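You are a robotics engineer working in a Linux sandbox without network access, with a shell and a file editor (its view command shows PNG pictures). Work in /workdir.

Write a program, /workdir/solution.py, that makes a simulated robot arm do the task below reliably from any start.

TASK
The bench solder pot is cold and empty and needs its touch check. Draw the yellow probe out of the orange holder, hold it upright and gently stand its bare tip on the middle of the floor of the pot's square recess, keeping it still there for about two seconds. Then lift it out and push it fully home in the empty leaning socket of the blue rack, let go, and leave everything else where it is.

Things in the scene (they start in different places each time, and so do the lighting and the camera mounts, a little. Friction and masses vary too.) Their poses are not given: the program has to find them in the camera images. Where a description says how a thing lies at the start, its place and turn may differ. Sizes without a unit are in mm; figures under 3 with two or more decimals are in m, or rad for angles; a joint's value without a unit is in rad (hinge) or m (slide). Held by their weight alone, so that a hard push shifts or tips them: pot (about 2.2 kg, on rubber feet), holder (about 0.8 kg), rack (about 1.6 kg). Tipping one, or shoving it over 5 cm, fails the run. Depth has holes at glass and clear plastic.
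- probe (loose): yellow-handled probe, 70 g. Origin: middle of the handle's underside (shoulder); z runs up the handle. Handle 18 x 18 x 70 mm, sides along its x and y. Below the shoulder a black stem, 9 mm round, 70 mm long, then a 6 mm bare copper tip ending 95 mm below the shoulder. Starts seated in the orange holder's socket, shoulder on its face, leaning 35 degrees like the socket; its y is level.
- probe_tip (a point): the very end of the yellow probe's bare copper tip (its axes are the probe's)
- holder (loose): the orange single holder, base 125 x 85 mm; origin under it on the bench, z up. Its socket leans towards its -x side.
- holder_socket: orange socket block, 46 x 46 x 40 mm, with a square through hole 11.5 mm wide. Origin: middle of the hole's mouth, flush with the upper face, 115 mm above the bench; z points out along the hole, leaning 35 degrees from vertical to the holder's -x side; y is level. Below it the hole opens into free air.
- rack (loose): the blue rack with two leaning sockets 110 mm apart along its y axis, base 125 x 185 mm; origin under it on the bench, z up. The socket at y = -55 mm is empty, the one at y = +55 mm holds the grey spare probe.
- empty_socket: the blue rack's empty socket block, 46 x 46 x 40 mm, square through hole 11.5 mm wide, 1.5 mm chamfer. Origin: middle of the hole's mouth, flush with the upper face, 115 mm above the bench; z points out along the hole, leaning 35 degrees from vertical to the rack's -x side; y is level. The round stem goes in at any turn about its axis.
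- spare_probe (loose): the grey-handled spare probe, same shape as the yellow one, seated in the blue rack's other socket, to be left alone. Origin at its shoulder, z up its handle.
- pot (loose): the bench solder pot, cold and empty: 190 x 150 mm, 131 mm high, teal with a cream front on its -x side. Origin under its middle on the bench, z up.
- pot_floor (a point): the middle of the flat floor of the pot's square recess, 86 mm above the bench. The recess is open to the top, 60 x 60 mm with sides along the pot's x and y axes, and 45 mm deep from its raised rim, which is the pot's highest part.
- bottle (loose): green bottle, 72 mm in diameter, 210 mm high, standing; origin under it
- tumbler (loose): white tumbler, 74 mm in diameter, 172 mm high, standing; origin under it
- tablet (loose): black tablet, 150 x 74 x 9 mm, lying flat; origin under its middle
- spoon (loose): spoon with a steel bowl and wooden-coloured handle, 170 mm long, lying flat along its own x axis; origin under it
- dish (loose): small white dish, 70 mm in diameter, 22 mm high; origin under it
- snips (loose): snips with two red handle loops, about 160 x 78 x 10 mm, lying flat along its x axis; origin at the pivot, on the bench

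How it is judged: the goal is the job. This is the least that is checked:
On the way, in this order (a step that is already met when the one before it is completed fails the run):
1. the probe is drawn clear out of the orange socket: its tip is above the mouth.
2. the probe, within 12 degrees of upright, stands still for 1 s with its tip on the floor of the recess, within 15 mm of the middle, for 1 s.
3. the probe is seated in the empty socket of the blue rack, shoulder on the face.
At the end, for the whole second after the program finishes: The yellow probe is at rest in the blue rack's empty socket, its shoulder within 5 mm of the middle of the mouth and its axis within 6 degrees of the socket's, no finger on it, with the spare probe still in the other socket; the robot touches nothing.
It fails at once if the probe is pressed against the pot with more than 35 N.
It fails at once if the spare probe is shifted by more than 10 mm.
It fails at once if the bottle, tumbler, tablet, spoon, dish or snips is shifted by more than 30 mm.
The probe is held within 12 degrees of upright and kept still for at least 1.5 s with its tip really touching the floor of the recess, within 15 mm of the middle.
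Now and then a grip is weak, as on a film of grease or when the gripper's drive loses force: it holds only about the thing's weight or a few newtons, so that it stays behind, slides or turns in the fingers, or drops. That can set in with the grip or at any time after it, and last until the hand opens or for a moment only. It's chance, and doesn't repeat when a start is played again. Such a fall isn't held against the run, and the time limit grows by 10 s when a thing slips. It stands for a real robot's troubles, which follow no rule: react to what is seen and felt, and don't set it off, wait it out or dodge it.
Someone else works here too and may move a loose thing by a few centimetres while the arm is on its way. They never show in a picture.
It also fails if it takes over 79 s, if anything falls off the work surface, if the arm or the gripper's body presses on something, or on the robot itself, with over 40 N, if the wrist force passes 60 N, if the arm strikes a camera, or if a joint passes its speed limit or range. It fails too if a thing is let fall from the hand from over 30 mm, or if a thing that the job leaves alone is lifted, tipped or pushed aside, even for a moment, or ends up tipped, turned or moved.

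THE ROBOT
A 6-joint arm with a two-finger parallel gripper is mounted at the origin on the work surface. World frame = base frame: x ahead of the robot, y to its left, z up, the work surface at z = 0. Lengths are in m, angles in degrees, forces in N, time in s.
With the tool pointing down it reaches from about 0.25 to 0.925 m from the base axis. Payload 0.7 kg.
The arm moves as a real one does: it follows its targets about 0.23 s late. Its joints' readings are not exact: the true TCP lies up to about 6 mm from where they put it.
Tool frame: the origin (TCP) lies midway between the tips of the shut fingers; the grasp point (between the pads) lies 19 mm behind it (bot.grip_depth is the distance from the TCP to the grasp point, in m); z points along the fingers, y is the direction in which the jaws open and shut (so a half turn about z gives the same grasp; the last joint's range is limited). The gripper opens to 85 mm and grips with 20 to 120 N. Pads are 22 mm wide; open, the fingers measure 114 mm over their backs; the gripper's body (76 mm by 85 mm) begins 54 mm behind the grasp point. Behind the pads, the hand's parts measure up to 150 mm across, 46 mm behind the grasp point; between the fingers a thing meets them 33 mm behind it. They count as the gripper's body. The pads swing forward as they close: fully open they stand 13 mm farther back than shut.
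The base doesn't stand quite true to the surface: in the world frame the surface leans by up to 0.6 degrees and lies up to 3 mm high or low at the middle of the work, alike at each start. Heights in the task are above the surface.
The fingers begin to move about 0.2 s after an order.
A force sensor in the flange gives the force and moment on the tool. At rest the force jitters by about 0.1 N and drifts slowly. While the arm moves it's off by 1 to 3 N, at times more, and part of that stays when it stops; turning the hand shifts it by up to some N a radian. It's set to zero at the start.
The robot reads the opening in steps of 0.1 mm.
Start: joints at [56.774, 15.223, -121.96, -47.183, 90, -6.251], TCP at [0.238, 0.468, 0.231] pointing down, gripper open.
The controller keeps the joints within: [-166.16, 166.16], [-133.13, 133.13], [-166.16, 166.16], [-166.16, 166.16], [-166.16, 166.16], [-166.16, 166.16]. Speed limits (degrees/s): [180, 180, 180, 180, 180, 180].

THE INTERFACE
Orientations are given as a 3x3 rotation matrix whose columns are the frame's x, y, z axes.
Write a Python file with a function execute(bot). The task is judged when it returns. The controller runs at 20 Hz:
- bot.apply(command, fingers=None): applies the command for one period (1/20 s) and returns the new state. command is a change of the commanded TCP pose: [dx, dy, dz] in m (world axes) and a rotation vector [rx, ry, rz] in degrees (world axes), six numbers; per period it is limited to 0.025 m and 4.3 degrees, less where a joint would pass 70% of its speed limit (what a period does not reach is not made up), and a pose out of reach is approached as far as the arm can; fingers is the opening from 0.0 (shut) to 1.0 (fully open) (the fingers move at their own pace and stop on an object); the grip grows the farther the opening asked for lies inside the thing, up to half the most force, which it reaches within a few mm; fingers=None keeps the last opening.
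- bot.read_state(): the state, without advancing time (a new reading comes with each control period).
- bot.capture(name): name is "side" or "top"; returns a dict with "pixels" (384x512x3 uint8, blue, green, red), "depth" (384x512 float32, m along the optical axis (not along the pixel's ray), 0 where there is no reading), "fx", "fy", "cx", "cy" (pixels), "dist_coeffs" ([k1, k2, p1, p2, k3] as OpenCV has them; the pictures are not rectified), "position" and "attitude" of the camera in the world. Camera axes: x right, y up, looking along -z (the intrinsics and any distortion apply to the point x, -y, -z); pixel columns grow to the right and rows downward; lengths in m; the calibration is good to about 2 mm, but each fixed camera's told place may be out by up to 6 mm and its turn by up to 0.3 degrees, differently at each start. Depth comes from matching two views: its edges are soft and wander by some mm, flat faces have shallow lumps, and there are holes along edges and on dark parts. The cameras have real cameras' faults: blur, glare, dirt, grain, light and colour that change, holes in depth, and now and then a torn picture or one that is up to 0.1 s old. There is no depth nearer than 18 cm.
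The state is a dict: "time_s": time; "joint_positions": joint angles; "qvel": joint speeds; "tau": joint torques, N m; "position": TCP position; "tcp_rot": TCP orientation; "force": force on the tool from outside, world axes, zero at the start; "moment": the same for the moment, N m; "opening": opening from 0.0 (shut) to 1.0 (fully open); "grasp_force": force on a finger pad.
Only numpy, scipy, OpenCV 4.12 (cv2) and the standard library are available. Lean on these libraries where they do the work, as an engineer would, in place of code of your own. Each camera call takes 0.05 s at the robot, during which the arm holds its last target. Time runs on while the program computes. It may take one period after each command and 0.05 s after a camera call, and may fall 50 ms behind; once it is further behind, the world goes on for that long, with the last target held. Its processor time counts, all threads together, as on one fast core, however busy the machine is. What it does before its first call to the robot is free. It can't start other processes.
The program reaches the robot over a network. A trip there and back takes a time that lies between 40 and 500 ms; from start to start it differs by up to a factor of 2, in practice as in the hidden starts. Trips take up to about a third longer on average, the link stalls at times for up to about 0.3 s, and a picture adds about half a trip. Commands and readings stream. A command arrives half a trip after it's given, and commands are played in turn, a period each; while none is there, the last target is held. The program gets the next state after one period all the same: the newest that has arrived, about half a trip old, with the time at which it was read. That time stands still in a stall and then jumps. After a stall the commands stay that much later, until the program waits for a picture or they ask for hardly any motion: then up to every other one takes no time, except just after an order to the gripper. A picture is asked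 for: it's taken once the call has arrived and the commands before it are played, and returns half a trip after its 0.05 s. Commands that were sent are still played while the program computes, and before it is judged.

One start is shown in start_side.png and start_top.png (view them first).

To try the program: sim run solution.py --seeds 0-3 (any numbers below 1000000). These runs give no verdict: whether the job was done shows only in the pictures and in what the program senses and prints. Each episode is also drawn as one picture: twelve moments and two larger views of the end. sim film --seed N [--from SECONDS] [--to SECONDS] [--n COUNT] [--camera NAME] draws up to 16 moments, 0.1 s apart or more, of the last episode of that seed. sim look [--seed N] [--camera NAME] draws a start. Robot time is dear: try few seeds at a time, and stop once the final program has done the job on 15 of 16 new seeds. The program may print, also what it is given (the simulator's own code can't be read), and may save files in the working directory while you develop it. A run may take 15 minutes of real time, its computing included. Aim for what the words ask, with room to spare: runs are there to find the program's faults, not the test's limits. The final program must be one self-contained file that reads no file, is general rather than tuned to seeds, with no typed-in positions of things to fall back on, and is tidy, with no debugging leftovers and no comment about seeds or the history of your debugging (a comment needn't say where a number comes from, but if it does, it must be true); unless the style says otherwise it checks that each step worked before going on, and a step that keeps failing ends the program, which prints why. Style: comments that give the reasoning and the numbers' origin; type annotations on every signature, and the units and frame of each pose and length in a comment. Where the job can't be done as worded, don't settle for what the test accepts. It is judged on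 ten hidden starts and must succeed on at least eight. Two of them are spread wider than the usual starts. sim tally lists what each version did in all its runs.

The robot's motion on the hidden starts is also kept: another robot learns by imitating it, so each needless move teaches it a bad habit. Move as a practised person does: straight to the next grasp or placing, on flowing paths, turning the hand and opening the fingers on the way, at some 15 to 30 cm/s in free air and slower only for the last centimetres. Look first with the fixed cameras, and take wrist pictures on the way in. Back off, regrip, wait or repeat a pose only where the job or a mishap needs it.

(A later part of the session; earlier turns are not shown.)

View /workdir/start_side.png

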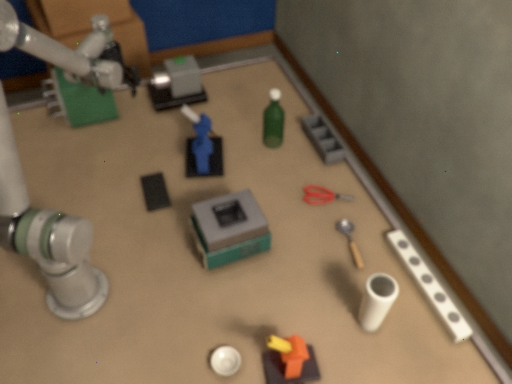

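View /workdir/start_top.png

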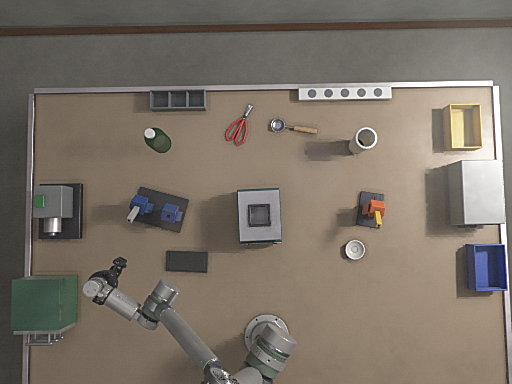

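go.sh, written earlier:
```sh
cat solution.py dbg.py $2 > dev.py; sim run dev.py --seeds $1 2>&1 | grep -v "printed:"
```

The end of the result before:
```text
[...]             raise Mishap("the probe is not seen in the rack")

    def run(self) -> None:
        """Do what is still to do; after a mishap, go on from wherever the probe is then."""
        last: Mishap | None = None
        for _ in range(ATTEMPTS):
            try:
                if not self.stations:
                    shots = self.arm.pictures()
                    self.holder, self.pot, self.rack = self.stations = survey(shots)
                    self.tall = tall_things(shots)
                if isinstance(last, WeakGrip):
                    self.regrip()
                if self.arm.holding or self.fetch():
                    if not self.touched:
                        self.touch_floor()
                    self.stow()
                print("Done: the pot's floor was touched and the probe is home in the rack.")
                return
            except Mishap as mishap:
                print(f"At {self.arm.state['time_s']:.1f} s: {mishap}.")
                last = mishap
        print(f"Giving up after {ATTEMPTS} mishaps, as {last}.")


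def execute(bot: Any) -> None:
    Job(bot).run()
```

```bash
cd /workdir && wc -l solution.py && sed -n 1,620p solution.py
```

```bash
cd /workdir && sed -n 621,1300p solution.py; cat ed.py go.sh
```

```text
1246 solution.py
"""Touch check of a solder pot: probe out of the holder, onto the pot's floor, home into the rack.

The cameras' told places and the arm's readings are each out by more than the socket's play, so
nothing is aimed by them alone. Before each contact the hand pauses a few centimetres away, and
box models of the station, the hand and the probe are fitted to the same two pictures; the errors
cancel in their relative pose. The last millimetres are then felt with the force sensor.

Poses are 4x4 matrices in metres. "World" is the robot's base frame as the top camera sees it;
the arm's own readings differ from it by a measured offset. Angles are in radians.
"""
from __future__ import annotations

from collections import deque
from contextlib import suppress
from dataclasses import dataclass
from typing import Any, Callable, Iterable, Sequence

import cv2
import numpy as np
from scipy.ndimage import convolve1d, map_coordinates
from scipy.spatial.transform import Rotation, Slerp

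cv2.setNumThreads(1)  # all threads' time is charged, and the pictures are small

Array = np.ndarray
MM = 1e-3
DEG = np.pi / 180


class Mishap(Exception):
    """A step did not work; the job picks up again from what is seen and felt."""


class WeakGrip(Mishap):
    """The fingers lost their force so soon after a grasp that the probe can still be set back."""


# ------------------------------------------------------------------ poses

def frame(place: Sequence[float] = (0, 0, 0), turn: Sequence[float] = (0, 0, 0)) -> Array:
    """Pose from a place (m) and a rotation vector (rad), both in the parent frame."""
    pose = np.eye(4)
    pose[:3, :3] = cv2.Rodrigues(np.array(turn, float))[0]
    pose[:3, 3] = place
    return pose


def shifted(pose: Array, offset: Sequence[float]) -> Array:
    """The pose moved by an offset (m) along its parent frame's axes."""
    return frame(offset) @ pose


def along(pose: Array, distance: float) -> Array:
    """The pose moved by a distance (m) along its own z axis."""
    return pose @ frame((0, 0, distance))


def leaning(place: Sequence[float], yaw: float, lean: float) -> Array:
    """World pose at a place (m), turned by yaw, whose z leans from upright towards its own -x."""
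    return frame(place, (0, 0, yaw)) @ frame(turn=(0, -lean, 0))


def angle_between(first: Array, second: Array) -> float:
    """Angle (rad) between two unit vectors."""
    return float(np.arccos(np.clip(first @ second, -1, 1)))


def grid(*axes: Sequence[float]) -> Array:
    """All combinations of the values, one per row."""
    return np.stack(np.meshgrid(*axes, indexing="ij"), -1).reshape(-1, len(axes))


# ------------------------------------------------------------------ arm geometry

# Link lengths (m), fitted to logged joint angles and TCP poses.
SHOULDER_HEIGHT, UPPER_ARM, FOREARM, WRIST_OFFSET, WRIST_LINK, TOOL_LENGTH = 0.2548, 0.4607, 0.3438, 0.0572, 0.1672, 0.2158
JOINT_RANGE = np.array([164, 131, 160, 164, 164, 164]) * DEG  # the controller's limits less a margin


def joints_for(tool: Array) -> Array:
    """Joint angles (rad) for a TCP pose in the base frame, in the start's branch; NaN if out of range."""
    wrist = tool[:3, 3] - TOOL_LENGTH * tool[:3, 2]
    with np.errstate(invalid="ignore"):
        base = np.arctan2(wrist[1], wrist[0]) - np.arcsin(WRIST_OFFSET / np.hypot(*wrist[:2]))
        unturn = np.array([[np.cos(base), np.sin(base), 0], [-np.sin(base), np.cos(base), 0], [0, 0, 1]])
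        wrist, axes = unturn @ wrist, unturn @ tool[:3, :3]
        pitch = np.arctan2(-axes[2, 2], axes[0, 2])
        out, up = wrist[0] - WRIST_LINK * np.sin(pitch), wrist[2] - WRIST_LINK * np.cos(pitch) - SHOULDER_HEIGHT
        bend = np.arccos((out ** 2 + up ** 2 - UPPER_ARM ** 2 - FOREARM ** 2) / (2 * UPPER_ARM * FOREARM))
        shoulder = np.arctan2(out, up) - np.arctan2(FOREARM * np.sin(bend), UPPER_ARM + FOREARM * np.cos(bend))
        link = np.array([np.sin(pitch), 0, np.cos(pitch)])
        spin = np.arctan2(-link @ axes[:, 1], link @ axes[:, 0])
        joints = np.array([base, shoulder, -bend, pitch - shoulder - bend, np.arccos(-axes[1, 2]), spin])
    # Within 20 degrees of a straight wrist, joints 4 and 6 would have to race.
    usable = np.all(abs(joints) < JOINT_RANGE) and abs(joints[4] - np.pi / 2) < 70 * DEG
    return joints if usable else np.full(6, np.nan)


def wrist_for(joints: Array) -> Array:
    """Base-frame pose (m) of the wrist link's outer end; the link lies along its -z."""
    return (frame((0, 0, SHOULDER_HEIGHT), (0, 0, joints[0])) @ frame(turn=(0, joints[1], 0))
            @ frame((0, 0, UPPER_ARM), (0, -joints[2], 0)) @ frame((0, 0, FOREARM), (0, joints[3], 0))
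            @ frame((0, WRIST_OFFSET, WRIST_LINK)))


def attitude_for(joints: Array) -> Array:
    """The tool's 3x3 orientation in the base frame for joint angles (rad)."""
    flange = wrist_for(joints) @ frame(turn=(0, 0, joints[4])) @ frame(turn=(0, -joints[5], 0))
    return flange[:3, :3] @ np.array([[0, -1, 0], [0, 0, -1], [1, 0, 0]])


# ------------------------------------------------------------------ models

BOX, PLAIN_BOX, ROD = range(3)  # a box has a colour per face; the others one colour per material
BENCH, IGNORED, HAND, STEM, COPPER, YELLOW, GREY, ORANGE, BLUE, PLATE, TEAL, LID, RIM, FIRST_FACE = range(14)
# Rough colours (blue, green, red) of the materials, for the coarse search only.
PALETTE = np.array([(115, 135, 150), (115, 135, 150), (42, 40, 40), (25, 25, 25), (45, 80, 150), (60, 180, 195),
                    (185, 185, 185), (50, 100, 200), (160, 90, 55), (60, 58, 55), (85, 100, 45), (140, 135, 135),
                    (65, 62, 62)], np.float32)
CUBE = np.array([[x, y, z, 1] for x in (-1, 1) for y in (-1, 1) for z in (-1, 1)], float)
FACES = np.array([[[0, 1, 3, 2], [4, 5, 7, 6]], [[0, 1, 5, 4], [2, 3, 7, 6]], [[0, 2, 6, 4], [1, 3, 7, 5]]])
RINGS = np.array([[np.cos(a), np.sin(a), z, 1] for z in (-1, 1) for a in np.arange(16) * np.pi / 8])


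@dataclass
class Model:
    """Convex solids. Each matrix maps the cube [-1, 1]^3 (a rod: the cylinder in it) into the model's frame, in m."""
    shapes: Array
    kinds: Array
    materials: Array

    def __add__(self, other: Model) -> Model:
        return Model(np.concatenate([self.shapes, other.shapes]), np.concatenate([self.kinds, other.kinds]),
                     np.concatenate([self.materials, other.materials]))

    def at(self, pose: Array) -> Model:
        return Model(pose @ self.shapes, self.kinds, self.materials)

    def ignored(self) -> Model:
        """The same solids as a mask: the pixels that they cover are left out of a fit."""
        return Model(self.shapes, np.maximum(self.kinds, PLAIN_BOX), np.full_like(self.materials, IGNORED))

    def points(self, local: Array = CUBE) -> Array:
        """Points of the unit cube, by default its corners, in each solid: (solids, points, 3) in m."""
        return (local @ self.shapes.transpose(0, 2, 1))[..., :3]

    def touches(self, other: Model) -> bool:
        """Whether any of 27 points spread through each solid lies in one of the other model's."""
        points = self.points(grid(*[(-1, 0, 1)] * 3, (1,))).reshape(-1, 3)
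        inside = np.c_[points, np.ones(len(points))] @ np.linalg.inv(other.shapes).transpose(0, 2, 1)
        return bool((abs(inside[..., :3]) < 1).all(2).any())


def solid(middle: Sequence[float], size: Sequence[float], material: int, kind: int = BOX, roll: float = 0.0) -> Model:
    """One solid; its middle and size are in mm in the model's frame, and it is rolled (rad) about x."""
    shape = frame(np.array(middle) * MM, (roll, 0, 0)) @ np.diag([*np.array(size) * MM / 2, 1])
    return Model(shape[None], np.array([kind]), np.array([material]))


def join(parts: Iterable[Model]) -> Model:
    first, *rest = parts
    return sum(rest, first)


# Sizes that the task gives are used as given; the others were fitted to pictures.
PROBE_LENGTH = 95 * MM  # shoulder to tip
FLOOR_HEIGHT = 86 * MM  # the pot's floor above the bench
SOCKET_LEAN = 35 * DEG
HOLDER_MOUTH = leaning((-12 * MM, 0, 115 * MM), 0, SOCKET_LEAN)  # in the holder's frame
EMPTY_MOUTH = shifted(HOLDER_MOUTH, (0, -55 * MM, 0))  # in the rack's frame
SPARE_MOUTH = shifted(HOLDER_MOUTH, (0, 55 * MM, 0))
# In a mouth's frame: the 9 mm stem has play in the 11.5 mm hole, so a seated probe sags.
SEATED = frame((-1 * MM, 0, 0.5 * MM), (0, -3.3 * DEG, 0))


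def handle_model(material: int) -> Model:
    """A handle and the black dot on its end, in the probe's frame."""
    return solid((0, 0, 35), (18, 18, 70), material) + solid((0, 0, 70.2), (6, 6, 0.4), STEM)


def socket_model(mouth: Array, material: int, handle: int | None) -> Model:
    """A socket block on its two posts, empty or with a probe, in the frame of the holder or rack."""
    posts = join(solid((-3.7, mouth[1, 3] / MM + side, 59), (36, 6, 94), material) for side in (-26, 26))
    block = posts + solid((0, 0, -20), (46, 46, 40), material).at(mouth)
    if handle is None:
        return block + solid((0, 0, 0.1), (11.5, 11.5, 0.2), STEM).at(mouth)
    below = solid((0, 0, -56), (8, 8, 28), STEM) + solid((0, 0, -82.5), (5, 5, 25), COPPER)
    return block + (handle_model(handle) + below).at(mouth @ SEATED)


PROBE = (solid((0, 0, 35), (18, 18, 70), YELLOW, PLAIN_BOX) + solid((0, 0, -35), (9, 9, 70), STEM, ROD)
         + solid((0, 0, -82.5), (6, 6, 25), COPPER, ROD))
HOLDER = solid((0, 0, 6), (125, 85, 12), PLATE) + socket_model(HOLDER_MOUTH, ORANGE, YELLOW)
EMPTY_HOLDER = solid((0, 0, 6), (125, 85, 12), PLATE) + socket_model(HOLDER_MOUTH, ORANGE, None)
RACK = (solid((0, 0, 6), (125, 185, 12), PLATE) + socket_model(EMPTY_MOUTH, BLUE, None)
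        + socket_model(SPARE_MOUTH, BLUE, GREY))
POT = (solid((0, 0, 45), (190, 150, 78), TEAL) + solid((0, 0, 103.5), (170, 142, 39), LID)
       + solid((0, 0, 127), (76, 76, 8), RIM) + solid((0, 0, 131.1), (60, 60, 0.2), RIM))


def hand_model(opening: float) -> Model:
    """The gripper in the tool frame at an opening from 0 to 1; its linkage was fitted to pictures."""
    def link(start: Sequence[float], end: Sequence[float], thickness: float, width: float) -> Model:
        span = np.subtract(end, start)  # ends are (y, z) in mm
        return solid((0, *np.add(start, span / 2)), (width, np.hypot(*span) + 0.6 * thickness, thickness),
                     HAND, PLAIN_BOX, np.arctan2(span[1], span[0]))

    gap = 42.5 * opening  # mm from the middle to a pad
    tip = np.sqrt(57.5 ** 2 - (gap - 5.7) ** 2) - 64.7  # the pads swing on a circle
    inner, outer = (gap + 8.3, tip - 37.5), (gap + 25.7, tip - 44.2)
    knuckle = (55.4 + 0.23 * gap, -88.1 - 0.5 * gap)
    finger = join([solid((0, gap + 2.8, tip - 17), (22, 5.5, 34), HAND, PLAIN_BOX),
                   solid((0, gap + 8.9, tip - 21.2), (15, 6.8, 41.5), HAND, PLAIN_BOX),
                   link((8.3, -104), inner, 10, 25.4), link(inner, outer, 10, 13.4),
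                   link(outer, knuckle, 10.7, 24.3), link(knuckle, (30.2, -107), 11.4, 8.4)])
    return join([finger, finger.at(frame(turn=(0, 0, np.pi))), solid((0, 0, -104), (28, 67, 47), HAND, PLAIN_BOX),
                 solid((0, 0, -147), (73, 73, 38), HAND, ROD), solid((0, 0, -208), (68, 68, 84), IGNORED, ROD)])


FINGERS_EXTENT = solid((0, 0, -62), (30, 135, 115), HAND)  # tool frame: the part of the hand worth fitting
WRIST = (solid((0, 0, -95), (76, 76, 190), IGNORED, ROD)  # in wrist_for's frame: the link and the joint before it
         + solid((0, -45, -167), (80, 80, 150), IGNORED, ROD, np.pi / 2))


# ------------------------------------------------------------------ render and compare

WEIGHT_SCALE = 50.0  # squared grey levels of error at which a pixel has weight 1
FINE = 4  # samples per pixel and axis when drawing
BLUR = {"top": 0.25, "side": 1.6}  # pixels, each lens's Gaussian blur, fitted to pictures


class View:
    """One picture with its pinhole camera (the told distortion is under 0.1 pixel, so it is left out)."""

    def __init__(self, name: str, shot: dict[str, Any], error: Sequence[float] = (0, 0, 0)) -> None:
        """error (m, world) is how far from their true places this camera, as told, shows things."""
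        self.name, self.shot, self.pixels = name, shot, shot["pixels"]
        self.place, self.axes = np.subtract(shot["position"], error), np.array(shot["attitude"])
        self.focal, self.centre = np.array([shot["fx"], -shot["fy"]]), np.array([shot["cx"], shot["cy"]])

    def project(self, points: Array) -> Array:
        """Pixels (column, row) of world points (m)."""
        local = (points - self.place) @ self.axes
        return self.centre + self.focal * local[..., :2] / -local[..., 2:]

    def rays(self, pixels: Array) -> Array:
        """World directions through pixels (column, row), scaled to 1 m of depth."""
        flat = (pixels - self.centre) / self.focal
        return np.concatenate([flat, -np.ones_like(flat[..., :1])], -1) @ self.axes.T

    def at_height(self, pixels: Array, height: float | Array) -> Array:
        """World points (m) where the pixels' rays reach a height (m)."""
        rays = self.rays(pixels)
        return self.place + rays * (height - self.place[2]) / rays[..., 2:]

    def cloud(self) -> Array:
        """World point (m) of each pixel; without a depth reading it is the camera's own place."""
        pixels = np.dstack(np.indices(self.pixels.shape[:2])[::-1])
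        return self.place + self.rays(pixels) * self.shot["depth"][..., None]

    def sample(self, image: Array, points: Array, corner: Sequence[float] = (0, 0)) -> Array:
        """An image's values at world points (m); corner is the pixel where the image begins."""
        pixels = self.project(points) - corner
        return map_coordinates(image, [pixels[..., 1], pixels[..., 0]], order=1)

    def balanced(self) -> Array:
        """The picture over the bench's colour in front of the robot, which cancels the light's tint."""
        bench = grid(np.linspace(0.2, 0.8, 12), np.linspace(-0.4, 0.4, 16), (0,))
        image = self.pixels.astype(np.float32)
        return image / np.float32([np.median(self.sample(image[..., c], bench)) for c in range(3)])

    def probe_cues(self) -> tuple[Array, Array]:
        """Per pixel, from 0 to 1: how yellow it is, and how much like a thin dark line."""
        blue, green, red = cv2.split(cv2.GaussianBlur(self.balanced(), (0, 0), 0.7))
        yellow = (green - blue) / (green + blue + 0.2) - abs(red - green) / (red + green + 0.2)
        around = cv2.morphologyEx(green, cv2.MORPH_CLOSE, np.ones((7, 7)))
        return np.clip((yellow - 0.06) / 0.12, 0, 1), np.clip((around - green) / (around + 0.2) / 0.2, 0, 1)


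def back_to_front(view: View, model: Model) -> list[int]:
    """Drawing order: of two solids, the one on the camera's side of the face that parts them comes later."""
    corners, count = model.points(), len(model.kinds)
    normals = model.shapes[:, :3, :3] / np.linalg.norm(model.shapes[:, :3, :3], axis=1, keepdims=True)
< truncated lines 285-374 >
...re solved for by least squares, so the light does not matter. Both sides
    are band-passed, and pixels that fit badly (shadows, glare, clutter) are weighted down.
    """

    def __init__(self, view: View, model: Model, focus: Model, softness: float) -> None:
        """softness is extra blur (pixels): much of it widens the capture range, little sharpens the result."""
        super().__init__(view, focus, 6)
        self.order = back_to_front(view, model)
        self.span, self.blur = 2 * round(3 + 1.5 * softness) + 1, float(np.hypot(softness, BLUR[view.name]))
        self.target = self.filtered(self.seen, softness)
        self.weights = np.ones(len(self.target), np.float32)
        # Box models are never exact, so near a strong edge a part of its contrast counts as noise.
        energy = (band_pass(self.seen, softness, self.span) ** 2).sum(2)
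        self.noise = 12 + 0.15 * cv2.GaussianBlur(energy, (0, 0), 2 * self.blur).ravel()
        self.cells = np.arange(self.height * FINE)[:, None] // FINE * self.width + np.arange(self.width * FINE) // FINE

    def filtered(self, image: Array, sigma: float) -> Array:
        """Band-passed, a row per pixel; a tenth of the mean stays in and anchors the colours."""
        return band_pass(image, sigma, self.span, 0.9).reshape(self.width * self.height, -1)

    def solve_colours(self, target: Array, fallback: Array | float) -> Array:
        """Weighted least squares, pulled weakly to a fallback so that slivers of faces stay determined."""
        weighted = self.basis * self.weights[:, None]
        pull = 0.05 * np.eye(self.basis.shape[1], dtype=np.float32)
        return np.linalg.solve(weighted.T @ self.basis + pull, weighted.T @ target + 0.05 * fallback)

    def compare(self, model: Model) -> None:
        """Solve for the colours with the model where it is, and update the residuals and weights."""
        canvas = self.draw(model, self.order, FINE, True)
        used = np.flatnonzero(cv2.calcHist([canvas], [0], None, [256], [0, 256]))
        slot = np.zeros(256, int)
        slot[used] = range(len(used))
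        cover = np.bincount((self.cells * len(used) + slot[canvas]).ravel(), minlength=len(self.target) * len(used))
        cover = cover.astype(np.float32).reshape(-1, len(used)) / FINE ** 2
        unusable = (cover[:, used == IGNORED].any(1).reshape(self.height, self.width) | ~self.in_picture)
        self.usable = 1 - cv2.dilate(unusable.astype(np.float32), np.ones((5, 5))).ravel()
        self.basis = self.filtered(cover.reshape(self.height, self.width, -1), self.blur)
        means = cover.T @ self.seen.reshape(-1, 3) / cover.sum(0)[:, None]
        for _ in range(2):
            colours = self.solve_colours(self.target, means)
            self.residual = self.target - self.basis @ colours
            errors = (self.residual ** 2).sum(1)
            self.weights = self.usable * WEIGHT_SCALE / (self.noise + 2 * np.median(errors) + errors)
        self.colours = np.tile(colours[0], (256, 1))
        self.colours[used] = colours

    def differentiate(self, pairs: list[tuple[Model, Model]]) -> None:
        """Change of the drawing per step of each unknown, less what new colours could explain."""
        def painted(model: Model) -> Array:
            return self.paint(self.draw(model, self.order, FINE, True), self.colours)

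        slopes = np.hstack([self.filtered(painted(up) - painted(down), self.blur) / 2 for up, down in pairs])
        slopes -= self.basis @ self.solve_colours(slopes, 0.0)
        self.slopes = slopes.reshape(len(slopes), -1, 3).transpose(0, 2, 1).reshape(-1, len(pairs))

    def normal_equations(self) -> tuple[Array, Array]:
        # Blur makes neighbouring pixels share their errors: about 4 pi blur^2 of them count as one.
        weighted = self.slopes * np.repeat(self.weights, 3)[:, None] / (WEIGHT_SCALE * 4 * np.pi * self.blur ** 2)
        return weighted.T @ self.slopes, weighted.T @ self.residual.ravel()


Builder = Callable[[Array, View], Model]  # the world model that a view should show for some unknowns


def refine(views: list[View], build: Builder, focus: Model, start: Array, steps: Array, expected: Array,
           spread: Array) -> Array:
    """Gauss-Newton fit of build's unknowns to the pictures, under a Gaussian prior (expected, spread).

    The drawings are too coarse for a library solver's tiny differences: steps are about half a pixel.
    """
    unknowns, stiffness = np.array(start, float), (steps / spread) ** 2
    for softness, close_enough in ((1.4, 0.25), (0.7, 0.08)):
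        windows = [Comparison(view, build(unknowns, view), focus, softness) for view in views]
        strayed = np.inf  # steps since the slopes were drawn
        for _ in range(7):
            curvature, slope = np.diag(stiffness), stiffness * (expected - unknowns) / steps
            for window in windows:
                window.compare(build(unknowns, window.view))
                if strayed > 1.5:
                    window.differentiate([(build(unknowns + step, window.view), build(unknowns - step, window.view))
                                          for step in np.diag(steps)])
                own_curvature, own_slope = window.normal_equations()
                curvature, slope = curvature + own_curvature, slope + own_slope
            change = np.clip(1.3 * np.linalg.solve(curvature, slope), -3, 3)  # reweighting steps fall short
            unknowns += change * steps
            strayed = abs(change).max() + (0 if strayed > 1.5 else strayed)
            if abs(change).max() < close_enough:
                break
    return unknowns


def misfit(views: list[View], build: Builder, focus: Model, unknowns: Array) -> float:
    """What refine minimises, without the prior; it ranks rival fits that share a focus."""
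    total = 0.0
    for view in views:
        window = Comparison(view, build(unknowns, view), focus, 1.0)
        window.compare(build(unknowns, view))
        total += np.log1p((window.residual ** 2).sum(1) / (window.noise + 20)) @ window.usable / (4 * np.pi * window.blur ** 2)
    return total


# ------------------------------------------------------------------ finding things

Shots = dict[str, dict[str, Any]]
MIN_MATCH = 0.14  # things in view match by 0.3 or more


class Station:
    """The holder, the pot or the rack. Its spot is x, y (m) and yaw in the world."""

    def __init__(self, name: str, model: Model, rough: Array, shots: Shots, side_error: Array | None) -> None:
        """Find it near a rough place (m, world); side_error (m) is a neighbour's, if one is known."""
        self.name, self.model = name, model
        self.spot = np.array([rough[0], rough[1], 0.0])
        top, side = View("top", shots["top"]), View("side", shots["side"])
        self.spot, score = self.search([top], np.arange(-60, 61, 10) * DEG, 45 * MM, None)
        if score < MIN_MATCH:
            raise Mishap(f"the {name} was not found")
        # Locally, the two cameras' errors differ by a level shift of up to some 20 mm.
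        if side_error is None:
            offsets = grid(*[np.arange(-28, 29, 2) * MM] * 2, (0,))
            self.side_error = offsets[match([side], self.placed(), offsets, None).argmax()]
        else:
            self.side_error = side_error
        self.fit(shots, None, 5 * MM)

    def pose(self) -> Array:
        return leaning((*self.spot[:2], 0), self.spot[2], 0)

    def placed(self) -> Model:
        return self.model.at(self.pose())

    def views(self, shots: Shots) -> list[View]:
        """The top and side views, corrected to agree with each other at this station."""
        return [View("top", shots["top"]), View("side", shots["side"], self.side_error)]

    def search(self, views: list[View], turns: Array, reach: float, hidden: Model | None) -> tuple[Array, float]:
        """The best spot among turns and shifts (up to reach, m) of the present one, and its match."""
        offsets = grid(*[np.arange(-reach, reach + MM, 2.5 * MM)] * 2, (0,))
        scores = np.array([match(views, self.model.at(self.pose() @ frame(turn=(0, 0, turn))), offsets, hidden)
                           for turn in turns])
        turn, offset = np.unravel_index(scores.argmax(), scores.shape)
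        return self.spot + (*offsets[offset, :2], turns[turn]), float(scores.max())

    def fit(self, shots: Shots, hidden: Model | None, error_spread: float, rival: Array | None = None) -> None:
        """Refine the spot, or a rival spot if that fits better, and the side error to within error_spread (m)."""
        def build(unknowns: Array, view: View) -> Model:
            place = unknowns[:2] + (unknowns[3:] if view.name == "side" else 0)
            model = self.model.at(leaning((*place, 0), unknowns[2], 0))
            return model if hidden is None else model + hidden.ignored()

        views = self.views(shots)
        starts = [np.r_[spot, 0, 0] for spot in (self.spot, rival) if spot is not None]
        outlines = [self.model.at(leaning((*start[:2], 0), start[2], 0)) for start in starts]
        steps = np.array([1.5 * MM, 1.5 * MM, DEG, 1.5 * MM, 1.5 * MM])
        spread = np.array([0.02, 0.02, 10 * DEG, error_spread, error_spread])
        fits = [refine(views, build, outline, start, steps, start, spread) for start, outline in zip(starts, outlines)]
        found = fits[0] if rival is None else min(fits, key=lambda fit: misfit(views, build, join(outlines), fit))
        self.spot, self.side_error = found[:3], self.side_error + (*found[3:], 0)

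    def track(self, shots: Shots, hidden: Model) -> None:
        """Find it again, as someone may have moved it by a few centimetres; hidden is what may cover it."""
        before, rival = self.spot, None
        _, score = self.search(self.views(shots), np.array([0.0]), 70 * MM, hidden)
        if score > 1.15 * self.search(self.views(shots), np.array([0.0]), 5 * MM, hidden)[1] or score < MIN_MATCH:
            rival, score = self.search(self.views(shots), np.arange(-16, 17, 8) * DEG, 70 * MM, hidden)
        if score < MIN_MATCH:
            raise Mishap(f"the {self.name} cannot be seen")
        self.fit(shots, hidden, 0.1 * MM, rival)
        if np.hypot(*(self.spot - before)[:2]) < 1.5 * MM and abs(self.spot[2] - before[2]) < 1.5 * DEG:
            self.spot = before  # unmoved, and the earlier view of it was clearer


def in_work_area(points: Array) -> Array:
    """Whether world points (m) lie in front of the robot, in its reach and inside the bench's row of fixtures."""
    return (points[..., 0] > 0.15) & (np.hypot(points[..., 0], points[..., 1]) < 0.92) & (abs(points[..., 1]) < 0.65)


def survey(shots: Shots) -> tuple[Station, Station, Station]:
    """Find the holder, pot and rack: among the raised things, the most orange, the broadest and the most blue."""
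    top = View("top", shots["top"])
    cloud = top.cloud()
    raised = in_work_area(cloud) & (cloud[..., 2] > 0.06) & (cloud[..., 2] < 0.16)
    blue, green, red = cv2.split(top.balanced())
    total = blue + green + red + 0.3

    def strongest(cue: Array, sigma: float) -> Array:  # sigma (pixels) suits the thing's size
        peak = cv2.minMaxLoc(cv2.GaussianBlur((raised * cue).astype(np.float32), (0, 0), sigma))[3]
        return top.at_height(np.array(peak), 0.11)

    orangeness, blueness = np.clip((red - green) / total - 0.04, 0, 0.1), np.clip((blue - red) / total - 0.08, 0, 0.15)
    pot = Station("pot", POT, strongest(1 - 10 * np.maximum(orangeness, blueness), 14), shots, None)
    return (Station("holder", HOLDER, strongest(orangeness, 5), shots, pot.side_error), pot,
            Station("rack", RACK, strongest(blueness, 20), shots, pot.side_error))


def tall_things(shots: Shots) -> Array:
    """World points (m) on things that reach up to the usual carrying height, such as the bottle's cap."""
    top = View("top", shots["top"])
    cloud = top.cloud()
    heights = np.where(top.shot["depth"] > 0, cloud[..., 2], 0).astype(np.float32)
    # Opening removes stray pixels; what has something much higher beside it is the edge of the arm.
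    solid_top = cv2.morphologyEx(heights, cv2.MORPH_OPEN, np.ones((3, 3)))
    return cloud[in_work_area(cloud) & (solid_top > 0.19) & (cv2.dilate(heights, np.ones((15, 15))) < 0.245)]


def probe_evidence(views: list[View], shoulders: Array, axes: Array, hand: Model) -> tuple[Array, Array]:
    """For guesses of the probe's shoulder (m, world) and z axis: a score, and the share of the handle seen yellow."""
    def line(start: float | Array, end: float | Array) -> Array:  # mm up the axis
        return shoulders[:, None] + axes[:, None] * np.atleast_2d(np.linspace(start, end, 10).T)[..., None] * MM

    scores, shares = 0, []
    for view in views:
        yellow, dark = view.probe_cues()
        window = Window(view, hand, 3)
        covered = window.covered(hand)
        # Seen at a slant, the handle's 9 mm half width overhangs the stem.
        sight = abs(axes @ (shoulders[0] - view.place)) / np.linalg.norm(shoulders[0] - view.place)
        overhang = np.minimum(9 * sight / np.sqrt(1.001 - sight ** 2), 25)
        handle, stem = line(2 - overhang, 67), line(-75, -6 - overhang)
        seen = view.sample(yellow, handle)
        # Yellow that is missing only counts against a guess where the hand cannot be hiding it.
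        scores = scores + (seen - 0.6 * (1 - seen) * (1 - view.sample(covered, handle, window.low))).mean(1)
        scores = scores + (0.7 * view.sample(dark, stem) * (1 - view.sample(covered, stem, window.low))
                           - view.sample(yellow, stem)).mean(1)
        shares.append(seen.mean(1))
    return scores, np.max(shares, 0)


def find_loose_probe(views: list[View], hand: Model, scenery: Model) -> Array | None:
    """World pose (m) of a probe that has been dropped, with its y level; None if no yellow is in sight."""
    top = views[0]
    pixels = np.dstack(np.indices(top.pixels.shape[:2])[::-1])
    yellow = top.probe_cues()[0] * in_work_area(top.at_height(pixels, 0))
    _, strength, _, peak = cv2.minMaxLoc(cv2.GaussianBlur(yellow, (0, 0), 3))
    if strength < 0.4:
        return None
    blob = (yellow > 0.5) & (np.linalg.norm(pixels - peak, axis=2) < 24)
    heights = top.cloud()[blob & (top.shot["depth"] > 0), 2]
    rough_height = float(np.median(heights)) if len(heights) else 0.1
    guesses = grid(np.arange(9, 200, 6) * MM, np.arange(0, 360, 8) * DEG, np.array([20, 35, 50, 65, 78, 90, 100]) * DEG)
    height, yaw, lean = guesses.T
    middles = top.at_height(pixels[blob].mean(0), height[:, None])
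    axes = np.c_[-np.sin(lean) * np.cos(yaw), -np.sin(lean) * np.sin(yaw), np.cos(lean)]
    scores, _ = probe_evidence(views, middles - 35 * MM * axes, axes, hand)
    # Depth is too soft for so thin a thing, but it tells the bench from the pot's top. Lying flat is likeliest.
    scores -= 3 * abs(height - rough_height) + 0.1 * abs(lean - np.pi / 2) + (height - 0.13 * axes[:, 2] < 0)
    best = int(scores.argmax())
```

```text

    def pose_of(unknowns: Array) -> Array:
        return along(leaning(unknowns[:3], *unknowns[3:]), -35 * MM)

    start = np.r_[middles[best], yaw[best], lean[best]]
    found = refine(views, lambda unknowns, _: PROBE.at(pose_of(unknowns)) + scenery + hand.ignored(), PROBE.at(pose_of(start)),
                   start, np.r_[[1.5 * MM] * 3, 1.5 * DEG, 1.5 * DEG], start, np.r_[[5 * MM] * 3, 8 * DEG, 5 * DEG])
    return pose_of(found)


# ------------------------------------------------------------------ moving

PERIOD = 0.05  # s
CRUISE, NEAR = 0.27, 0.15  # m/s in free air and close to things
TURN_RATE, JOINT_RATE = 68 * DEG, 90 * DEG  # rad/s, well under what the controller passes on (86 and 126 deg/s)
BLEND = np.hanning(11)[1:-1]  # about half a second of smoothing: rounds corners, eases starts and stops
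BUMP = 9.0  # N of sudden force that stops a free move; the sensor's own error in motion is 1 to 3 N
STIFFNESS, YIELDING = 4000.0, 10000.0  # N/m of commanded and of measured travel into a contact, from a logged touch
Leg = tuple[Array, float]  # a TCP pose (m, base frame) and the speed (m/s) on the way to it


class Arm:
    """Streams poses to the robot. All poses here are of the TCP, in the base frame as the arm reads it, in m."""

    def __init__(self, bot: Any) -> None:
        self.bot, self.state = bot, bot.read_state()
        self.target = self.measured()
        self.holding = self.pressing = False
        self.unloaded = self.feeble = 0  # periods in a row with no force on the pads, and with little
        self.grasped_at: Array | None = None  # the TCP's place at the grasp, while it is still close to there

    def measured(self) -> Array:
        pose = frame(self.state["position"])
        pose[:3, :3] = self.state["tcp_rot"]
        return pose

    def step(self, pose: Array, fingers: float | None = None) -> None:
        """One control period towards a pose."""
        turn = Rotation.from_matrix(pose[:3, :3] @ self.target[:3, :3].T).as_rotvec(degrees=True)
        self.state = self.bot.apply(np.r_[pose[:3, 3] - self.target[:3, 3], turn], fingers)
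        self.target = pose.copy()
        # The handle reads an opening of 0.2. A weak drive may not shut on nothing, but its pads then feel nothing.
        self.unloaded = self.unloaded + 1 if self.holding and self.state["grasp_force"] < 0.1 else 0
        if self.holding and (self.state["opening"] < 0.12 or self.unloaded > 6):
            self.holding = False
            raise Mishap("the probe has left the fingers")
        self.feeble = self.feeble + 1 if self.holding and self.state["grasp_force"] < 25 else 0  # 60 N is usual
        if self.grasped_at is not None and np.linalg.norm(self.state["position"] - self.grasped_at) > 55 * MM:
            self.grasped_at = None
        if self.feeble > 4 and self.grasped_at is not None:
            self.grasped_at = None
            raise WeakGrip("the grip has gone weak")

    def wait(self, done: Callable[[], bool], longest: float, fingers: float | None = None) -> bool:
        """Hold still until done, for longest seconds at most; says whether it is done."""
        for _ in range(round(longest / PERIOD)):
            self.step(self.target, fingers)
            if done():
                return True
        return False

    def halt(self) -> None:
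        """Take the target back to where the arm is, which drops the force that its lag would still build up."""
        self.step(shifted(self.target, np.clip(self.state["position"] - self.target[:3, 3], -0.014, 0.014)))

    def follow(self, legs: list[Leg], fingers: float | None = None, pivot: Array | None = None, bump: float = BUMP) -> None:
        """One flowing move through the legs, cut short by a sudden force of more than bump (N).

        pivot (m, tool frame) is the point that travels in straight lines.
        """
        pivot = np.zeros(3) if pivot is None else pivot
        poses = np.array([self.target] + [pose for pose, _ in legs])
        places, turns = poses[:, :3, 3] + poses[:, :3, :3] @ pivot, Rotation.from_matrix(poses[:, :3, :3])
        joints = np.array([joints_for(pose) for pose in poses])
        durations = np.fmax.reduce([np.linalg.norm(np.diff(places, axis=0), axis=1) / [speed for _, speed in legs],
                                    np.linalg.norm(np.diff(poses[:, :3, 3], axis=0), axis=1) / (1.15 * CRUISE),
                                    (turns[1:] * turns[:-1].inv()).magnitude() / TURN_RATE,
                                    abs(np.diff(joints, axis=0)).max(1) / JOINT_RATE, np.full(len(legs), 1e-3)])
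        knots, pad = np.r_[0, np.cumsum(durations)], len(BLEND) // 2
        times = np.clip(np.arange(1 - pad, np.ceil(knots[-1] / PERIOD) + pad + 1) * PERIOD, 0, knots[-1])
        quaternions = Slerp(knots, turns)(times).as_quat()
        quaternions[1:] *= np.cumprod(np.sign((quaternions[1:] * quaternions[:-1]).sum(1)))[:, None]
        track = np.c_[np.transpose([np.interp(times, knots, axis) for axis in places.T]), quaternions]
        track = convolve1d(track, BLEND / BLEND.sum(), axis=0, mode="nearest")
        path = np.tile(np.eye(4), (len(track), 1, 1))
        path[:, :3, :3] = Rotation.from_quat(track[:, 3:]).as_matrix()
        path[:, :3, 3] = track[:, :3] - path[:, :3, :3] @ pivot
        if np.isnan([joints_for(pose) for pose in path[pad:]]).any():
            raise Mishap("the path leaves the joints' range")
        usual = np.array(self.state["force"])
        releasing, self.pressing = 16 * self.pressing, False  # periods in which a contact may be letting go
        for tick, pose in enumerate(path):
            self.step(pose, fingers)
            if np.linalg.norm(self.state["force"] - usual) > bump + 15 * (tick < releasing):
                for _ in range(3):
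                    self.halt()
                self.pressing = True
                raise Mishap("bumped into something")
            # This follows the sensor's drift as the hand turns.
            usual += (0.3 if tick < releasing else 0.08) * (self.state["force"] - usual)

    def pictures(self) -> Shots:
        """Both cameras' pictures, taken once the arm has all but stopped."""
        def still() -> bool:  # in contact the arm stops short of its target
            gap = np.linalg.norm(self.state["position"] - self.target[:3, 3])
            return gap < 1.6 * MM or (gap < 5 * MM and abs(self.state["qvel"]).max() < 0.2)

        if not self.wait(still, 1.5):
            self.target = self.measured()  # the controller did not pass a command on in full
        shots = {name: self.bot.capture(name) for name in ("top", "side")}
        self.state = self.bot.read_state()
        return shots

    def feel_in(self, goal: Array, axis: Array, speeds: Array, firm: Array, overrun: float) -> tuple[float, float]:
        """Go down an axis (unit vector, pointing back out) to a pose until something resists.

        speeds and firm are tables of (distance left in m, m/s) and (distance left in m, N of resistance that
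        counts). Sideways forces are yielded to, so chamfers guide the probe. Returns the distance left at the
        contact (m; minus infinity if there is none up to overrun past the goal), and the sensor's reading along the axis in free air (N).
        """
        # The servo stands a fraction of a millimetre off its target; aim off by as much.
        slack = np.clip(self.state["position"] - self.target[:3, 3], -0.7 * MM, 0.7 * MM)
        goal = shifted(goal, -slack)
        left = float((self.target[:3, 3] - goal[:3, 3]) @ axis)
        aside = self.target[:3, 3] - goal[:3, 3] - left * axis
        turn = Rotation.from_matrix(self.target[:3, :3] @ goal[:3, :3].T).as_rotvec()
        free = deque([np.array(self.state["force"])], 8)
        give, speed, resisted, read_at = np.zeros(3), 0.0, 0, None
        for tick in range(1, round(12 / PERIOD)):
            reached = float((self.state["position"] - slack - goal[:3, 3]) @ axis)
            if reached > firm[-1, 0] - 2 * MM:
                free.append(np.array(self.state["force"]))
            zero = np.median(free, 0)
            force = self.state["force"] - zero
            push = float(force @ axis)
            sideways = force - push * axis
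            if reached < firm[-1, 0]:  # 0.7 mm/s per N over 1.2 N: slow enough for the arm's lag
                give += 0.7 * MM * PERIOD * sideways * max(0, 1 - 1.2 / (np.linalg.norm(sideways) + 1e-9))
            fresh, read_at = self.state["time_s"] != read_at, self.state["time_s"]
            limit = np.interp(reached, *firm.T) + 0.3 * np.linalg.norm(sideways)  # rubbing is no contact
            wanted = np.interp(left, *speeds.T)
            if push > limit:
                # Lean on it lightly instead of pushing on: a chamfer lets go within half a second.
                contact = reached + push / YIELDING
                left, speed = float(np.clip(contact - (limit + 1) / STIFFNESS, left, left + 0.01)), 0.0
                resisted, self.pressing = resisted + fresh, True
                if resisted >= (3 if reached < 20 * MM else 12):
                    return contact, float(zero @ axis)
            elif wanted > 0.015 or (fresh and reached - left < 0.6 * wanted + 1.5 * MM):
                # Near a contact the target never runs far ahead of what has been felt, as it would in a stall.
                speed = min(wanted, speed + 0.4 * PERIOD)
                left -= speed * PERIOD
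            if reached < -overrun:
                return -np.inf, float(zero @ axis)
            rest = 0.5 + 0.5 * np.cos(np.pi * min(tick / 9, 1))  # the line is joined within half a second
            pose = frame(goal[:3, 3] + left * axis + rest * aside + give, rest * turn)
            pose[:3, :3] = pose[:3, :3] @ goal[:3, :3]
            self.step(pose)
        raise Mishap("the approach made no headway")


# ------------------------------------------------------------------ the job

OPEN = 0.55  # 47 mm: 14 mm to either side of the handle
NARROW = 0.45  # 38 mm, for a probe that lies among other things
GRIP_HEIGHT = 45 * MM  # up the handle: its end stays 8 mm short of the palm
HOVER = 65 * MM  # back from the grasp along the probe: the fingertips are 20 mm clear of the handle's end
STANDOFF = 22 * MM  # of the tip above the pot's rim or the socket's mouth, for a look
CARRY_HEIGHT = 205 * MM  # of the tip: 30 mm over the spare probe's handle and the tumbler
DWELL = 2.0  # s on the pot's floor
SLIP_EVIDENCE = 2.0
ATTEMPTS = 7
NEIGHBOURS = 6 * MM * np.array([(0, 0), (1, 0), (-1, 0), (0, 1), (0, -1), (1, -1), (1, 1), (-1, 1), (-1, -1)])  # socket frame
# (distance left in m, value) tables for Arm.feel_in. The tip meets the socket's mouth at 95 mm, the stem at 70 mm.
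TOUCH_SPEEDS = np.array([(4 * MM, 0.005), (30 * MM, 0.12)])
TOUCH_FORCES = np.array([(7 * MM, 1.2), (10 * MM, 4.0)])
RETURN_SPEEDS = np.array([(8 * MM, 0.007), (35 * MM, 0.06)])
RETURN_FORCES = np.array([(0.1, 3.5)])
PICK_SPEEDS = np.array([(5 * MM, 0.004), (25 * MM, 0.025), (45 * MM, 0.1)])  # fingers on the bench give 20 N/mm
PICK_FORCES = np.array([(20 * MM, 2.0), (24 * MM, 3.0)])
# The rack starts to slide at about 6 N along the socket, so it is pushed more lightly than that.
SEAT_SPEEDS = np.array([(6 * MM, 0.004), (24 * MM, 0.08), (48 * MM, 0.08), (62 * MM, 0.03), (83 * MM, 0.03),
                        (89 * MM, 0.011), (99 * MM, 0.011), (113 * MM, 0.06)])
SEARCH_SPEEDS = np.vstack([SEAT_SPEEDS[:5], (90 * MM, 0.005)])  # for when a miss is likely
SEAT_FORCES = np.array([(9 * MM, 1.8), (13 * MM, 4.0), (78 * MM, 4.0), (84 * MM, 2.0), (103 * MM, 2.0), (107 * MM, 3.0)])


class Job:
    """The touch check, step by step. Probe poses are of its shoulder, in the world, in m."""

    def __init__(self, bot: Any) -> None:
        self.arm, self.grip_depth = Arm(bot), bot.grip_depth
        self.stations: tuple[Station, ...] = ()
        self.tall = np.zeros((0, 3))  # m, world
        self.offset = np.zeros(3)  # m: the TCP in the world less the arm's reading of it
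        self.offset_spread = 8 * MM  # 6 mm of the arm's and up to some 10 mm of the top camera's
        self.grip = np.eye(4)  # the probe in the tool frame, m
        self.exit = (np.array([0.0, 0.0, 1.0]), 0.0)  # direction (world) and distance (m) that lead out into free air
        self.exit_from = np.zeros(3)  # m, base frame: the TCP where that distance was counted from
        self.grasp = (np.eye(4), np.eye(4))  # the last grasp: the TCP (base frame) and the probe (world), m
        self.tried = self.touched = self.missed = False

    # ---- frames

    def tool(self) -> Array:
        """The TCP's present pose in the world (m)."""
        return shifted(self.arm.measured(), self.offset)

    def command_for(self, probe: Array, grip: Array | None = None) -> Array:
        """The TCP pose (m, base frame) that puts the probe at a world pose."""
        return shifted(probe @ np.linalg.inv(self.grip if grip is None else grip), -self.offset)

    def grip_for(self, slant: float, height: float = GRIP_HEIGHT, flipped: bool = False) -> Array:
        """The probe in the tool frame (m), gripped at a height (m) up the handle with the hand slanted towards its +x."""
        tool = frame((0, 0, height), (0, slant, 0)) @ frame(turn=(np.pi, 0, 0)) @ frame(turn=(0, 0, np.pi * flipped))
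        return np.linalg.inv(along(tool, self.grip_depth))

    def regripped(self, change: Sequence[float]) -> Array:
        """The grip after the probe has slid (x, y, z in m, tool frame) and turned (rad) about the jaws' axis."""
        middle = frame((0, 0, -self.grip_depth))
        return shifted(middle @ frame(turn=(0, change[3], 0)) @ np.linalg.inv(middle) @ self.grip, change[:3])

    def robot_model(self) -> Model:
        """The hand and the wrist where they are now, in the world."""
        wrist = shifted(wrist_for(np.radians(self.arm.state["joint_positions"])), self.offset)
        return hand_model(self.arm.state["opening"]).at(self.tool()) + WRIST.at(wrist)

    def scenery(self) -> Model:
        """The three stations in the world, the holder without its probe."""
        return self.pot.placed() + self.rack.placed() + EMPTY_HOLDER.at(self.holder.pose())

    # ---- looking

    def look(self, station: Station) -> list[View]:
        """Measure the station, the hand and any held probe in one pair of pictures; a poor pair is taken again."""
        for last in (False, True):
            shots = self.arm.pictures()
            try:
                robot = self.robot_model()
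                station.track(shots, robot + PROBE.at(self.tool() @ self.grip) if self.arm.holding else robot)
                views = station.views(shots)
                self.measure_hand(views, station.placed())
                return views
            except Mishap:
                if last:
                    raise

    def measure_hand(self, views: list[View], scenery: Model) -> None:
        """Update the arm's offset and, with the probe in the hand, the grip."""
< truncated lines 250-368 >
...and_for(along(seats[0], HOVER + 0.035), grip), CRUISE),
                     (self.command_for(along(seats[0], HOVER), grip), NEAR)], OPEN)
        views = self.look(station)
        probe = station.pose() @ mouth @ SEATED
        if self.yellow_share(views, probe) < 0.4:
            raise Mishap(f"the probe is not in the {station.name}")
        goal, back = self.command_for(probe, grip), probe[:3, 2]
        self.note_exit(back, HOVER, goal)
        # The hand lines up before the fingertips pass the handle's end.
        level = max((self.arm.target[:3, 3] - goal[:3, 3]) @ back - 0.01, HOVER - 0.01)
        self.arm.follow([(shifted(goal, level * back), NEAR), (shifted(goal, 0.012 * back), 0.12), (goal, 0.06)], bump=5.0)
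        self.shut_on(probe)
        self.note_exit(probe[:3, 2], PROBE_LENGTH + 0.03, self.arm.target)

    def take_loose(self, probe: Array) -> None:
        """Grasp a dropped probe, with the hand slanted towards its handle's end so that it can be stood up again."""
        arm, up = self.arm, np.array([0.0, 0.0, 1.0])
        lean = angle_between(probe[:3, 2], up)
        # The hand's tilt from upright, and where it grips the handle, the most convenient first.
        for height, tilt, flipped in grid(np.array([32, 52, 15]) * MM, np.array([35, 20, 45, 5, -10]) * DEG, (0, 1)):
            tool = probe @ np.linalg.inv(self.grip_for(max(lean - tilt, 10 * DEG), height, bool(flipped)))
            # The pads' lower corners go down to the level of the handle's underside, and no further.
            corner = tool[2, 3] - 11 * MM * abs(tool[2, 0])
            if lean > 70 * DEG:
                tool = shifted(tool, (along(probe, height)[2, 3] - 9 * MM - corner) * up)
            stops = [shifted(tool, rise * up) for rise in (0.12, 0.06, 0.035, 0.015)]
            if (self.usable((shifted(stop, -self.offset) for stop in stops + [tool]), 158 * DEG)
                    and not any(hand_model(NARROW).at(stop).touches(self.scenery()) for stop in stops)):
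                break
        else:
            raise Mishap("the dropped probe lies where the hand cannot get at it")
        self.travel([(shifted(stops[0], -self.offset), CRUISE), (shifted(stops[1], -self.offset), NEAR)], NARROW)
        self.measure_hand(self.pot.views(arm.pictures()), self.scenery() + PROBE.at(probe))
        goal = shifted(tool, -self.offset)
        self.note_exit(up, max(0.1, 0.17 - along(probe, -PROBE_LENGTH)[2, 3]), goal)
        if arm.feel_in(goal, up, PICK_SPEEDS, PICK_FORCES, -1 * MM)[0] > 0:
            # The fingertips met the bench; they need room to swing forward as they shut.
            arm.follow([(shifted(arm.measured(), 2 * MM * up), NEAR)])
        self.shut_on(probe)

    def shut_on(self, probe: Array) -> None:
        """Shut the fingers on the handle of a probe at a world pose (m), and check that they hold it."""
        arm = self.arm
        if not arm.wait(lambda: arm.state["grasp_force"] > 40, 1.2, 0.0) and arm.state["opening"] > 0.17:
            arm.wait(lambda: arm.state["opening"] > 0.3, 1.0, 0.35)  # the drive is weak: open and shut anew
            arm.wait(lambda: arm.state["grasp_force"] > 40, 1.2, 0.0)
        if not 0.17 < arm.state["opening"] < 0.26:
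            self.let_go()
            raise Mishap("the fingers did not close on the handle")
        self.grip = np.linalg.inv(self.tool()) @ probe
        arm.holding = arm.pressing = True
        arm.grasped_at, self.grasp = np.array(arm.state["position"]), (arm.target, probe)

    def regrip(self) -> None:
        """Set the probe back where it was grasped, then open and shut the fingers anew."""
        arm, (goal, probe) = self.arm, self.grasp
        for _ in range(3):
            arm.halt()
        left, _ = arm.feel_in(goal, self.exit[0], RETURN_SPEEDS, RETURN_FORCES, -1.5 * MM)
        self.let_go()
        if left > 4 * MM:  # it had slid out of the fingers by as much
            arm.follow([(goal, 0.06)], bump=5.0)
        self.shut_on(probe)
        self.grip[1, 3] = 0.0  # the pads centre it

    def let_go(self) -> None:
        self.arm.holding = False
        self.arm.wait(lambda: self.arm.state["opening"] > 0.4, 1.5, OPEN)

    def fetch(self) -> bool:
        """Get the probe into the hand from wherever it is; False if it is home already, with the check done."""
        if not self.tried:
            self.tried = True
            self.take_from_socket(self.holder, HOLDER_MOUTH)
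            return True
        if self.way_out():
            self.arm.follow(self.way_out())
        for aside in (False, True):
            if aside:
                self.stand_aside()
            shots = self.arm.pictures()
            for station in self.stations:
                with suppress(Mishap):  # hidden by the arm: it is taken to be where it was
                    station.track(shots, self.robot_model())
            for station, mouth in ((self.holder, HOLDER_MOUTH), (self.rack, EMPTY_MOUTH)):
                if self.yellow_share(station.views(shots), station.pose() @ mouth @ SEATED) > 0.6:
                    if station is self.rack and self.touched:
                        return False
                    self.take_from_socket(station, mouth)
                    return True
            probe = find_loose_probe(self.pot.views(shots), self.robot_model(), self.scenery())
            # A probe that the arm half hides is placed badly, so the arm makes way first.
            if probe is not None and (aside or self.in_clear_view(self.pot.views(shots)[0], probe)):
                self.take_loose(probe)
                return True
        raise Mishap("the probe is nowhere to be seen")

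    def in_clear_view(self, top: View, probe: Array) -> bool:
        """Whether the top camera's depth shows nothing over a probe at this pose."""
        line = probe[:3, 3] + np.outer(np.linspace(-0.11, 0.085, 20), probe[:3, 2])
        heights = np.where(top.shot["depth"] > 0, top.cloud()[..., 2], 0)
        return bool(top.sample(heights, line).max() < 0.2)

    def stand_aside(self) -> None:
        """Draw the hand back towards the base, out of the cameras' way."""
        place = self.arm.target[:3, 3]
        heading = np.arctan2(place[1], place[0]) + 35 * DEG
        pose = frame((0.40 * np.cos(heading), 0.40 * np.sin(heading), 0.30), (0, 0, heading)) @ frame(turn=(np.pi, 0, 0))
        self.travel([(pose, CRUISE)])

    # ---- the touch

    def line_up(self, station: Station, seat_of: Callable[[], Array], rise: float, tolerance: float) -> tuple[Array, list[View]]:
        """Bring the probe to a rise (m) above its seat and measure it there, until its axis is within tolerance."""
        for attempt in range(3):
            seat = seat_of()
            way_in = [(self.command_for(along(seat, rise)), NEAR)]
            self.travel(way_in if attempt else [(self.command_for(along(seat, rise + 0.033)), CRUISE)] + way_in)
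            views = self.look(station)
            seat = seat_of()
            error = np.linalg.inv(seat) @ self.tool() @ self.grip
            turn = Rotation.from_matrix(error[:3, :3]).magnitude()
            # Small errors are taken out on the way in; large ones need a move of their own and a new look.
            if turn < tolerance and np.hypot(*along(error, -PROBE_LENGTH)[:2, 3]) < 0.012 and error[2, 3] > rise - 0.012:
                return seat, views
        raise Mishap("the probe keeps shifting in the fingers")

    def touch_floor(self) -> None:
        """Stand the tip on the middle of the pot's floor for DWELL seconds."""
        arm, up = self.arm, np.array([0.0, 0.0, 1.0])
        yaw = (self.holder.spot[2] + self.rack.spot[2]) / 2  # any will do; this one is on the way
        rise = 45 * MM + STANDOFF

        def seat_of() -> Array:
            return self.best_spin(leaning((*self.pot.spot[:2], FLOOR_HEIGHT + PROBE_LENGTH), yaw, 0), (0, rise + 0.045))

        seat, views = self.line_up(self.pot, seat_of, rise, 8 * DEG)
        aside = self.handle_aside(views[1])
        for _ in range(3):
            goal = self.command_for(seat)
            self.note_exit(up, rise + 0.01, goal)
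            left, zero = arm.feel_in(goal, up, TOUCH_SPEEDS, TOUCH_FORCES, 15 * MM)
            if abs(left) > 16 * MM:
                raise Mishap("the tip did not meet the pot's floor where it should be")
            centred = self.dwell(zero, aside)
            # The floor tells more exactly than the pictures how far the tip sticks out.
            self.grip = along(self.grip, -0.7 * left)
            if centred:
                self.touched = True
                return
            seat = seat_of()  # the pot was moved: hop across its floor to the middle
            arm.follow([(shifted(arm.target, 15 * MM * up), 0.08), (self.command_for(along(seat, 18 * MM)), 0.08)])
        raise Mishap("the pot keeps moving")

    def dwell(self, zero: float, aside: float) -> bool:
        """Keep still with a light load on the tip; False if the tip turns out not to be in the middle.

        zero (N, the vertical force) and aside (m, from handle_aside) are the readings in free air.
        """
        arm = self.arm

        def load_over(seconds: float) -> float:
            readings = []
            for _ in range(max(round(seconds / PERIOD), 4)):
                arm.step(arm.target)
                readings.append(arm.state["force"][2] - zero)
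            return float(np.mean(readings[-4:]))

        def centred() -> bool:
            shots, probe = arm.pictures(), self.tool() @ self.grip
            self.pot.track(shots, self.robot_model() + PROBE.at(probe))
            # In the recess the black stem does not show, but a turn of 10 degrees moves the shoulder by 6 mm.
            if np.isfinite(aside) and not abs(self.handle_aside(self.pot.views(shots)[1]) - aside) < 6 * MM:
                raise Mishap("the probe has turned in the fingers")
            return bool(np.hypot(*(along(probe, -PROBE_LENGTH)[:2, 3] - self.pot.spot[:2])) < 6 * MM)

        for attempt in range(5):
            load = load_over(0.6 if attempt else 0.3)  # a correction takes half a second to show
            # A weak grip cannot press much harder than the probe weighs (0.7 N), so later less will do.
            if (1.5 if attempt < 2 else 0.6) < load < 12:
                until = arm.state["time_s"] + DWELL - 0.2
                for spare in (0.8, 0.0):  # one look early, and one late
                    if not centred():
                        return False
                    load = min(load, load_over(until - spare - arm.state["time_s"]))
                if load > 0.5:
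                    return True
            arm.step(shifted(arm.target, (0, 0, (load - np.clip(load, 3.5, 9)) / STIFFNESS)))
        raise Mishap("the tip does not stay on the pot's floor")

    def handle_aside(self, side: View) -> float:
        """How far (m, across the side view) the yellow below the fingers lies from where the grip would have it."""
        probe = self.tool() @ self.grip
        middle, pixels = side.project(along(probe, 8 * MM)[:3, 3]), np.dstack(np.indices(side.pixels.shape[:2])[::-1])
        down = side.project(along(probe, -2 * MM)[:3, 3]) - middle
        scale = 10 * MM / np.linalg.norm(down)  # m per pixel along the probe; about 0.7 of that across it
        across, below = np.moveaxis((pixels - middle) @ np.array([[down[1], down[0]], [-down[0], down[1]]]), -1, 0) * scale ** 2 / (10 * MM)
        yellow = side.probe_cues()[0] * (abs(across) < 0.045) * (abs(below) < 0.022)
        return 0.7 * float((yellow * across).sum() / yellow.sum()) if yellow.sum() > 5 else np.nan

    # ---- putting it away

    def stow(self) -> None:
        """Push the probe home in the rack's empty socket, let go and see that it is there."""
        arm, rise = self.arm, PROBE_LENGTH + STANDOFF

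        def seat_of() -> Array:
            return self.best_spin(self.rack.pose() @ EMPTY_MOUTH, (0, 0.08, rise + 0.033), self.rack.placed())

        seat, _ = self.line_up(self.rack, seat_of, rise, 4 * DEG)
        axis = seat[:3, 2]
        self.note_exit(axis, rise + 0.01, self.command_for(seat))
        # A first miss calls for a new look; after that the hole is felt for on a grid that its chamfer spans.
        for aside in NEIGHBOURS if self.missed else NEIGHBOURS[:1]:
            goal = self.command_for(seat @ frame((*aside, 0)))
            if aside.any():
                arm.follow([(shifted(arm.target, 4 * MM * axis), 0.02), (shifted(goal, (left + 3.5 * MM) * axis), 0.03)])
                arm.wait(lambda: False, 0.2)  # the sensor's zero is taken with the tip off the face
            left, _ = arm.feel_in(goal, axis, SEARCH_SPEEDS if aside.any() else SEAT_SPEEDS, SEAT_FORCES, 16 * MM)
            if left < 85 * MM:
                break
        if left > 12 * MM:
            self.missed = True
            raise Mishap("the probe stuck short of home")
        # A weak grip slides along the seated handle without ever pressing firmly; then the pictures decide.
        if left == -np.inf and self.yellow_share(self.rack.views(arm.pictures()), seat) < 0.2:
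            raise Mishap("the socket's face was not felt")
        self.let_go()
        self.note_exit(axis, HOVER, arm.target)
        arm.follow(self.way_out())
        # The hand may still hide much of the handle.
        if self.yellow_share(self.rack.views(arm.pictures()), self.rack.pose() @ EMPTY_MOUTH @ SEATED) < 0.3:
            raise Mishap("the probe is not seen in the rack")

    def run(self) -> None:
        """Do what is still to do; after a mishap, go on from wherever the probe is then."""
        last: Mishap | None = None
        for _ in range(ATTEMPTS):
            try:
                if not self.stations:
                    shots = self.arm.pictures()
                    self.holder, self.pot, self.rack = self.stations = survey(shots)
                    self.tall = tall_things(shots)
                if isinstance(last, WeakGrip):
                    self.regrip()
                if self.arm.holding or self.fetch():
                    if not self.touched:
                        self.touch_floor()
                    self.stow()
                print("Done: the pot's floor was touched and the probe is home in the rack.")
                return
            except Mishap as mishap:
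                print(f"At {self.arm.state['time_s']:.1f} s: {mishap}.")
                last = mishap
        print(f"Giving up after {ATTEMPTS} mishaps, as {last}.")


def execute(bot: Any) -> None:
    Job(bot).run()
s=open('solution.py').read()
def R(a,b):
    global s
    assert s.count(a)==1,(s.count(a),a)
    s=s.replace(a,b)
def B(a,b,new):
    "replace from marker a up to (not including) marker b"
    global s
    assert s.count(a)==1,(s.count(a),a)
    i=s.index(a);j=s.index(b,i);s=s[:i]+new+s[j:]
def W(): open('solution.py','w').write(s)
cat solution.py dbg.py $2 > dev.py; sim run dev.py --seeds $1 2>&1 | grep -v "printed:"
```

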